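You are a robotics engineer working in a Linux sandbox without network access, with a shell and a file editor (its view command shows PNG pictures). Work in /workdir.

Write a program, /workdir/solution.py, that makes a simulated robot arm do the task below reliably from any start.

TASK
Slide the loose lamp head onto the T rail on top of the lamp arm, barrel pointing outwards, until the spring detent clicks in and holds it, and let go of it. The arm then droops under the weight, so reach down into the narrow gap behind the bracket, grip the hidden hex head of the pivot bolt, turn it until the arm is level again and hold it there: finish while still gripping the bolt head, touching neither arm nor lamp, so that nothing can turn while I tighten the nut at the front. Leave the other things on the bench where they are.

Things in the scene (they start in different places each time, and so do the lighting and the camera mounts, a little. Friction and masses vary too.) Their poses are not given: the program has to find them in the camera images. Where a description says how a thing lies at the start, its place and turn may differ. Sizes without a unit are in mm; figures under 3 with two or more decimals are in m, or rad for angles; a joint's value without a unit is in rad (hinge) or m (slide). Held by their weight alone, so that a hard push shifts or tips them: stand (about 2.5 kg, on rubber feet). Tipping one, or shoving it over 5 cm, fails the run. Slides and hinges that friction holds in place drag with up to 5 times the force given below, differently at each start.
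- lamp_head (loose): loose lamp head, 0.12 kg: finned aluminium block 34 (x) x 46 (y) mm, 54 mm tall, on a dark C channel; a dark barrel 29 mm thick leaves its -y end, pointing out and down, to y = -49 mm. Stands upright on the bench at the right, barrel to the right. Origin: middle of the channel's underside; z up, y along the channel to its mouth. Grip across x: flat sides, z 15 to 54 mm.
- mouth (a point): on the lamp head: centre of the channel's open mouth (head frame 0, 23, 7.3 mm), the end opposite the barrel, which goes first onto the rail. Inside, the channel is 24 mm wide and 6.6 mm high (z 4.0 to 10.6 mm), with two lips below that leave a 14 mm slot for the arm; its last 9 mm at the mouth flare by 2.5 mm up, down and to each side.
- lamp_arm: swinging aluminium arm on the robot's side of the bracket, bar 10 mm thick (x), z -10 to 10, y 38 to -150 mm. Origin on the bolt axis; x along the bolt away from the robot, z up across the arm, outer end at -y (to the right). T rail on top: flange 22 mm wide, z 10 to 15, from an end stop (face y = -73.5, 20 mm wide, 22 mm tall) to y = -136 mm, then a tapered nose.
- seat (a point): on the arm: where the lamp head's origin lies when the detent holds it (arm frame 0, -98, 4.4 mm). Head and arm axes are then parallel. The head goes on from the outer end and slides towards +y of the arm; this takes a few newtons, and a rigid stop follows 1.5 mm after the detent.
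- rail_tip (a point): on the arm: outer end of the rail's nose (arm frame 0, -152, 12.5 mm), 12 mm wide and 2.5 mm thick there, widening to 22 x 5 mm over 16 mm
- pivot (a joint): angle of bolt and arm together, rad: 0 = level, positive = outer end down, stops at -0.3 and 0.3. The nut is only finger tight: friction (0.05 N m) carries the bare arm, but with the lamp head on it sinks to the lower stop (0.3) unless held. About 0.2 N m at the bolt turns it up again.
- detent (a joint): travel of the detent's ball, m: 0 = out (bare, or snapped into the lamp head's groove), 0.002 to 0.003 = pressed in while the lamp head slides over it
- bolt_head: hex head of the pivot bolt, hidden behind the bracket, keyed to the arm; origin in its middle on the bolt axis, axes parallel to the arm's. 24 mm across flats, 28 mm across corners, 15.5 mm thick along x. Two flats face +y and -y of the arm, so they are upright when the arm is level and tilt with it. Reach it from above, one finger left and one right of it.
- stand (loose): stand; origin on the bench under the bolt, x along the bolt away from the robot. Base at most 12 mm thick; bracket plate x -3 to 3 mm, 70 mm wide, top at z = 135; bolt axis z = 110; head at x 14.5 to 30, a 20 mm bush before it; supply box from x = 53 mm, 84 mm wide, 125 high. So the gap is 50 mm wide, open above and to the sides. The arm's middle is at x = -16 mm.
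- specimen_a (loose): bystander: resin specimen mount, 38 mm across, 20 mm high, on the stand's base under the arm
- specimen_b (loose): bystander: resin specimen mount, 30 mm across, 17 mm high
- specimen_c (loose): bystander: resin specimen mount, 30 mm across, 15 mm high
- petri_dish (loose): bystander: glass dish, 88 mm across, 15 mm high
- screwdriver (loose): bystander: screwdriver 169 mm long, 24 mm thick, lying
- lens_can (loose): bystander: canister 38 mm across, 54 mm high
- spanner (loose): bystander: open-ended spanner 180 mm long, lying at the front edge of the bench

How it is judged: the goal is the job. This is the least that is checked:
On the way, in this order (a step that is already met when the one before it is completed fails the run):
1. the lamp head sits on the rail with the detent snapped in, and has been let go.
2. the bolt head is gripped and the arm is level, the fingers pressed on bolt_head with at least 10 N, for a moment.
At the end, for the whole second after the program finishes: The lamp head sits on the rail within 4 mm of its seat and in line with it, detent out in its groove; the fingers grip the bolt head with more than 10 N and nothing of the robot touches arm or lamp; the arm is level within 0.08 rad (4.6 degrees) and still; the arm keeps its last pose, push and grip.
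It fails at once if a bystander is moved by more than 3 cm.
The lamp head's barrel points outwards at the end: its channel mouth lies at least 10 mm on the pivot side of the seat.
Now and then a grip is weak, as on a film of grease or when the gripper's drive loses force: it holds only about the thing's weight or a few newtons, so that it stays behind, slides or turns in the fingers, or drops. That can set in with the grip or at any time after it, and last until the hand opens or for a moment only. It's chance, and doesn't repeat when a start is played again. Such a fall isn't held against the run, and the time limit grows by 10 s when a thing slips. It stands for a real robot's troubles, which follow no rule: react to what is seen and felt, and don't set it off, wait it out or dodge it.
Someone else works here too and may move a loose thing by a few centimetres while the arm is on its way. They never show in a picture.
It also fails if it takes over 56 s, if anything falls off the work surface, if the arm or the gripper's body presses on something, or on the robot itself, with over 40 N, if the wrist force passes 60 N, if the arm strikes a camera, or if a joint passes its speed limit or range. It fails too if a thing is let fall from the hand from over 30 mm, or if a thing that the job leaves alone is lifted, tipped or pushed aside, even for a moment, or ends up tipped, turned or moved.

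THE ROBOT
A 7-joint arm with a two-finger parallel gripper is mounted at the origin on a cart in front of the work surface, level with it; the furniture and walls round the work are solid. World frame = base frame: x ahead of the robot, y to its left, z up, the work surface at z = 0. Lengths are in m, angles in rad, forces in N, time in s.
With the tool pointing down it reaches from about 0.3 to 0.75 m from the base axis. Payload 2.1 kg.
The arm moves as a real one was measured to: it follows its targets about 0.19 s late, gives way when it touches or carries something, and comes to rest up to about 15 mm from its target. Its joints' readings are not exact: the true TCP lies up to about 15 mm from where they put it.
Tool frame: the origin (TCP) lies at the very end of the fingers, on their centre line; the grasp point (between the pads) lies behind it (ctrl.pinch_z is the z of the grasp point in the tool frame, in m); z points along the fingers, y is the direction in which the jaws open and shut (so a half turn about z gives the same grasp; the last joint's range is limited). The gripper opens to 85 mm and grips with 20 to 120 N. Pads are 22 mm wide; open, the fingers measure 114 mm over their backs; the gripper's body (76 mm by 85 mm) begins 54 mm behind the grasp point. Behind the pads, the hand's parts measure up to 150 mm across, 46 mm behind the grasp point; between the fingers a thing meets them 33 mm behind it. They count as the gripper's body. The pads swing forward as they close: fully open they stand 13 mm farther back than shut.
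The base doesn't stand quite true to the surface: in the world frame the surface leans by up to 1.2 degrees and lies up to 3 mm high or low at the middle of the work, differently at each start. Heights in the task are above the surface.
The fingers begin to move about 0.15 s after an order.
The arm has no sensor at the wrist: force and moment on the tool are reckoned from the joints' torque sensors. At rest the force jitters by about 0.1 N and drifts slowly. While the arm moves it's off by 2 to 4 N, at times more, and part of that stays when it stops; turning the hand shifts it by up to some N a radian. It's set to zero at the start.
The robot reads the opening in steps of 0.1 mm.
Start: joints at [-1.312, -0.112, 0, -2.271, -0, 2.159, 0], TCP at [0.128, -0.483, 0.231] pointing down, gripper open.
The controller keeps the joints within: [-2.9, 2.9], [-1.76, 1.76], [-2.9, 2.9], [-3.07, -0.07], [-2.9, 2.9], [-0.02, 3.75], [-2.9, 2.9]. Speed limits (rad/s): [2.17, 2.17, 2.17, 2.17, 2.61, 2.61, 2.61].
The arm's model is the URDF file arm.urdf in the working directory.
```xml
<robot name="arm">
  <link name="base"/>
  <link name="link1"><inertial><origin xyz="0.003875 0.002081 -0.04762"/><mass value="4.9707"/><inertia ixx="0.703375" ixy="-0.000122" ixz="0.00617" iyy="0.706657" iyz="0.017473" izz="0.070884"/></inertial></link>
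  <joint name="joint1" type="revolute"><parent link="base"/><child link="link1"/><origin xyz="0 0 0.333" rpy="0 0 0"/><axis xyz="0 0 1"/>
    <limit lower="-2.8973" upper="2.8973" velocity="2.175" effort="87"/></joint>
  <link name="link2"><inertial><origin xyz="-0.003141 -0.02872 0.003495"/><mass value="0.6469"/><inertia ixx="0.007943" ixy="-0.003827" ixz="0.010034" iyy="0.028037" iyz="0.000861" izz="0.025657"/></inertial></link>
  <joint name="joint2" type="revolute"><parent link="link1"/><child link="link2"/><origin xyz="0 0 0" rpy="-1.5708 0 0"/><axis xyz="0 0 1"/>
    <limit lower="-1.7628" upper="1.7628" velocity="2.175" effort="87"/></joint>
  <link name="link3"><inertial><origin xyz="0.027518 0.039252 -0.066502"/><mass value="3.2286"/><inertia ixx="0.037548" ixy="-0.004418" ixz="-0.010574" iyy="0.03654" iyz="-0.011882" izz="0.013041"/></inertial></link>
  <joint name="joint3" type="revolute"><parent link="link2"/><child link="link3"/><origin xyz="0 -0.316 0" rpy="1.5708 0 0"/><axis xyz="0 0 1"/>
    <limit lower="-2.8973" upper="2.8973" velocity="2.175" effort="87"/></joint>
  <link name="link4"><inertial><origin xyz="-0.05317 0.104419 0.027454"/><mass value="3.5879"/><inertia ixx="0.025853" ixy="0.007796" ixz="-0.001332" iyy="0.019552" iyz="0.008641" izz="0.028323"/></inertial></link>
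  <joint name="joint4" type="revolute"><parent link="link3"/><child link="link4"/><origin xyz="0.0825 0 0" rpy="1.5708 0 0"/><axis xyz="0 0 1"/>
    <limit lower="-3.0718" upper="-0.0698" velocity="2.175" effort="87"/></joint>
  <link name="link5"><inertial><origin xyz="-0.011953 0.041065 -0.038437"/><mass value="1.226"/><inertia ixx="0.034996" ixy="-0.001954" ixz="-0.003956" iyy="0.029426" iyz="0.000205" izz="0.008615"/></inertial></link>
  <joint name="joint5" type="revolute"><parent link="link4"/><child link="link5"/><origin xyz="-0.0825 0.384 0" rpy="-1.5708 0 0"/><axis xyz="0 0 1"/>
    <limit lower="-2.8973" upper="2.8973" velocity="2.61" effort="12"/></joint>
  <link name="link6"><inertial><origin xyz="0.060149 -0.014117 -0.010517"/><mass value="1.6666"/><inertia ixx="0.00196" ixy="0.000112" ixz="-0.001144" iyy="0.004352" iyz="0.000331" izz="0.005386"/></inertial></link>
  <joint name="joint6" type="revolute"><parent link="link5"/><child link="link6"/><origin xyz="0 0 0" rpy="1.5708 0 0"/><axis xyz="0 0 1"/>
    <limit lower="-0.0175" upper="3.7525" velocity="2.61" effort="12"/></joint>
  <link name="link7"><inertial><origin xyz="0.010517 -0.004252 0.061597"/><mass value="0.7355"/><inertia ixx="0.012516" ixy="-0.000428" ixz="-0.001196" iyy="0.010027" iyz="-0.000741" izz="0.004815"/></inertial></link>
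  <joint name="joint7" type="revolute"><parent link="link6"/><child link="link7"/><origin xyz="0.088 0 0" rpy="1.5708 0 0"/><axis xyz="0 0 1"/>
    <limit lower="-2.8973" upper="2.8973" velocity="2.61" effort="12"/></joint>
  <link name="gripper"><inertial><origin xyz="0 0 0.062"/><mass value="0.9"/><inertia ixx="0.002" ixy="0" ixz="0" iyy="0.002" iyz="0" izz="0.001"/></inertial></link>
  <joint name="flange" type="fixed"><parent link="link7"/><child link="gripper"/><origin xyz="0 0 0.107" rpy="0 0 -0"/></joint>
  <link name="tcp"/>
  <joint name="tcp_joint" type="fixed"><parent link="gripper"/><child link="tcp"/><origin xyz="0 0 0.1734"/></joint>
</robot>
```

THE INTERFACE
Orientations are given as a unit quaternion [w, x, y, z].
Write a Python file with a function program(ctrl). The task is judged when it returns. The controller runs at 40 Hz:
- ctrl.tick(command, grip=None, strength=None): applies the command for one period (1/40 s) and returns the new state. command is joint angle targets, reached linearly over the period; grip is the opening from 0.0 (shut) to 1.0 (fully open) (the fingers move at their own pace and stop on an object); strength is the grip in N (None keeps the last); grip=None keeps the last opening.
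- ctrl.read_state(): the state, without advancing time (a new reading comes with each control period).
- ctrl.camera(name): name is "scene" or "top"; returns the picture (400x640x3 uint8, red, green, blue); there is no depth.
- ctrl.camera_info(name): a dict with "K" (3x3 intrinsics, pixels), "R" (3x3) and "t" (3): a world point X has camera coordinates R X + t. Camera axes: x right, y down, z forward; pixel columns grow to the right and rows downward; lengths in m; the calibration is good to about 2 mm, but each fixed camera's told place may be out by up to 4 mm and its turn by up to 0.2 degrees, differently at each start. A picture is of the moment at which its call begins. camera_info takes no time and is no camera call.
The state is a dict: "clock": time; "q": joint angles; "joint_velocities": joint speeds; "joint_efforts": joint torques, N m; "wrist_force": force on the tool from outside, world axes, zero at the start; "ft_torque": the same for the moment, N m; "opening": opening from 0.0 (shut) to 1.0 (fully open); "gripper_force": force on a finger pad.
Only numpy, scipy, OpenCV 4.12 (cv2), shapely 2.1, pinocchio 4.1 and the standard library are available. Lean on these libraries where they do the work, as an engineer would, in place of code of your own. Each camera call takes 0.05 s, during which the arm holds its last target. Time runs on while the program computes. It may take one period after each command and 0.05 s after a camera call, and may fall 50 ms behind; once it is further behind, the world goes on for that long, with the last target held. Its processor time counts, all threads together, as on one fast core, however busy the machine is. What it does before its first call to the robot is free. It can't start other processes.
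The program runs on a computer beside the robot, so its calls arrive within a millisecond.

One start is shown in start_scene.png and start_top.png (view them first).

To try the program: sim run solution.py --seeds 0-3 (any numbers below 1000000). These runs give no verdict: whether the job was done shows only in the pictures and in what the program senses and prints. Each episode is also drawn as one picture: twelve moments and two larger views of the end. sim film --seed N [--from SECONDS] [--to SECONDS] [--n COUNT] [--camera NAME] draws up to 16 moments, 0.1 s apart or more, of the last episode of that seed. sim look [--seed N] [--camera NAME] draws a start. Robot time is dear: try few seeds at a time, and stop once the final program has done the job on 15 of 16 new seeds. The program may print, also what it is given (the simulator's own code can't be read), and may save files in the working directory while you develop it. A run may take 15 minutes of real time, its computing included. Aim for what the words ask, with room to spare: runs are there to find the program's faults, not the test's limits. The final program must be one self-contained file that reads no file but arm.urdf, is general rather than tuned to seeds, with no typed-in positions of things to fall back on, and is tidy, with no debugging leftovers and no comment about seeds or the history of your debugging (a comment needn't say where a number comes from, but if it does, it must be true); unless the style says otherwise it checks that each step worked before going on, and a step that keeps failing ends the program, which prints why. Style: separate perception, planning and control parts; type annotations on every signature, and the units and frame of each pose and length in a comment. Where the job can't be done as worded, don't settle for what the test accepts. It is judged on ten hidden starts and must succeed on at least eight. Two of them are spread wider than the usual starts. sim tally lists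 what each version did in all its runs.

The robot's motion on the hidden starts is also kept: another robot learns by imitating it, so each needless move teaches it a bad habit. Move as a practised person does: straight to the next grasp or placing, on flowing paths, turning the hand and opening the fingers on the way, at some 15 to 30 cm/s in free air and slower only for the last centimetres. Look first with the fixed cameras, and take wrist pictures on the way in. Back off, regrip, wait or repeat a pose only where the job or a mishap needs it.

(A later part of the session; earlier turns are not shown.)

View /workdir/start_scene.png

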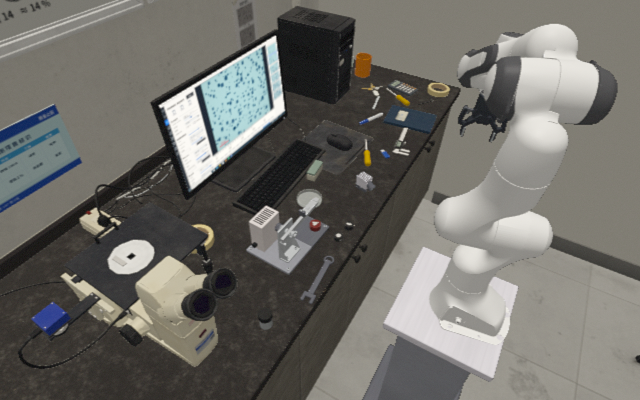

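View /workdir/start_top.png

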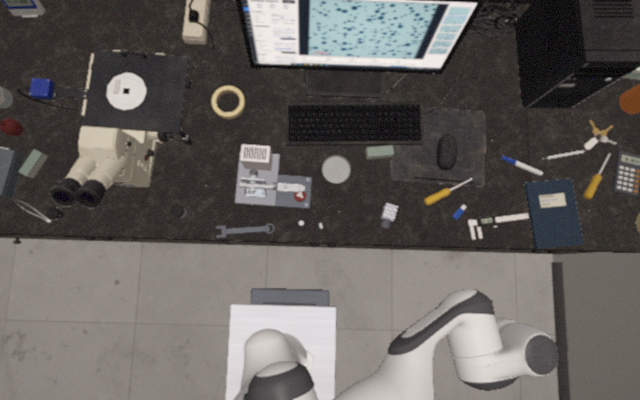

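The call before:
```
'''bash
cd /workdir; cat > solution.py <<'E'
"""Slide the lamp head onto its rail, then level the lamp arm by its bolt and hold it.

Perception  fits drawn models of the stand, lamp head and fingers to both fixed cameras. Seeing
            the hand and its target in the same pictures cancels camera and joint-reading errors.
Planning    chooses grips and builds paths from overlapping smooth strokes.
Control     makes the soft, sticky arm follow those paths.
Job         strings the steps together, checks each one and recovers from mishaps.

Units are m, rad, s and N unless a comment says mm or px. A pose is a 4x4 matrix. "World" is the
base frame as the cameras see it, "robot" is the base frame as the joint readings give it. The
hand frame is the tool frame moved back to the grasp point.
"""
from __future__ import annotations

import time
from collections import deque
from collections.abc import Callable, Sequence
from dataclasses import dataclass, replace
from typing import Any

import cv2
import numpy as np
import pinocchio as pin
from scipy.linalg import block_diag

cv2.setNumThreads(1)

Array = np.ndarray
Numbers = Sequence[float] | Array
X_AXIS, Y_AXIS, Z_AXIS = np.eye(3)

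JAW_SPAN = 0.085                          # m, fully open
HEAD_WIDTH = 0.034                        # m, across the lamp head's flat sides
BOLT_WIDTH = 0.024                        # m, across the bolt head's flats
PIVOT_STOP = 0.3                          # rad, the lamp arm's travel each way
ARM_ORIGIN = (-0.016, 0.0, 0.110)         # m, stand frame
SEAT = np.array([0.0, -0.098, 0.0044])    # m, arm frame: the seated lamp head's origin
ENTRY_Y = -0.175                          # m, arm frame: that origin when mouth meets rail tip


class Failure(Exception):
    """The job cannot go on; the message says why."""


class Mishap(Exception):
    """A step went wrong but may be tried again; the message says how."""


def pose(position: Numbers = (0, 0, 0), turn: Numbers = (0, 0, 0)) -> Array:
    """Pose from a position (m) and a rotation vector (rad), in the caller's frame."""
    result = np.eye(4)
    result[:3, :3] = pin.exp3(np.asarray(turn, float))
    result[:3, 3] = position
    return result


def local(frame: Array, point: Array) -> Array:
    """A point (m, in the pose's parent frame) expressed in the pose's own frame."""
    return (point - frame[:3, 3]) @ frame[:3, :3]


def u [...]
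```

```text
seed 0: ran (8.71 s, 0.21 s of it while the program computed)
  peaks (forces smoothed over 0.04 s; joint_speed as a share of its limit): {'wrist_N': 14.48, 'joint_speed': 0.29}
  printed:
     0.10- 0.10 find_head         mis 0.07 px 950 [ 0.4813 -0.2673 -0.0001 -0.4079  0.0091  0.0045] d [ 0.0001  0.0009 -0.0001  0.1157  0.0091  0.0045]
     0.10- 0.65 measure_stand     mis 0.11 px 8790 [ 0.5618  0.2025 -0.0137 -0.1453  0.0115  0.0058  0.0098  0.0101 -0.0082] d [ 0.0014  0.0005 -0.0137  0.0047  0.0115  0.0058  0.0098  0.0101 -0.0082]
     2.15- 2.23 track_loose_head  mis 0.08 px 924 [ 0.4813 -0.267  -0.4152] d [-0.      0.0003 -0.0073]
     2.23- 2.35 track_fingers     mis 0.08 px 509 [0.0066 0.0057 0.0022] d [0.0066 0.0057 0.0022]
     5.33- 5.53 track_held_head   mis 0.10 px 903 [ 0.0053  0.0056 -0.0065 -0.0046  0.0395  0.7135] d [-0.0013 -0.0001 -0.0087 -0.0011 -0.0002 -0.0062]
     5.62- 5.78 track_held_head   mis 0.12 px 884 [ 0.0054  0.0055 -0.0078 -0.0049  0.0395  0.7023] d [ 0.     -0.0001 -0.0013 -0.0003 -0.0001 -0.0112]
     7.25- 7.25 track_held_head   mis 0.13 px 2277 [ 0.0056  0.0052 -0.0107 -0.0048  0.0391  0.7083 -0.0089] d [ 0.0002 -0.0003 -0.0029  0.0001 -0.0003  0.006  -0.0187]
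    seat [ 0.0008 -0.0769 -0.0087]
seed 0 drawn, picture: /workdir/pics/film_14_0.png
```

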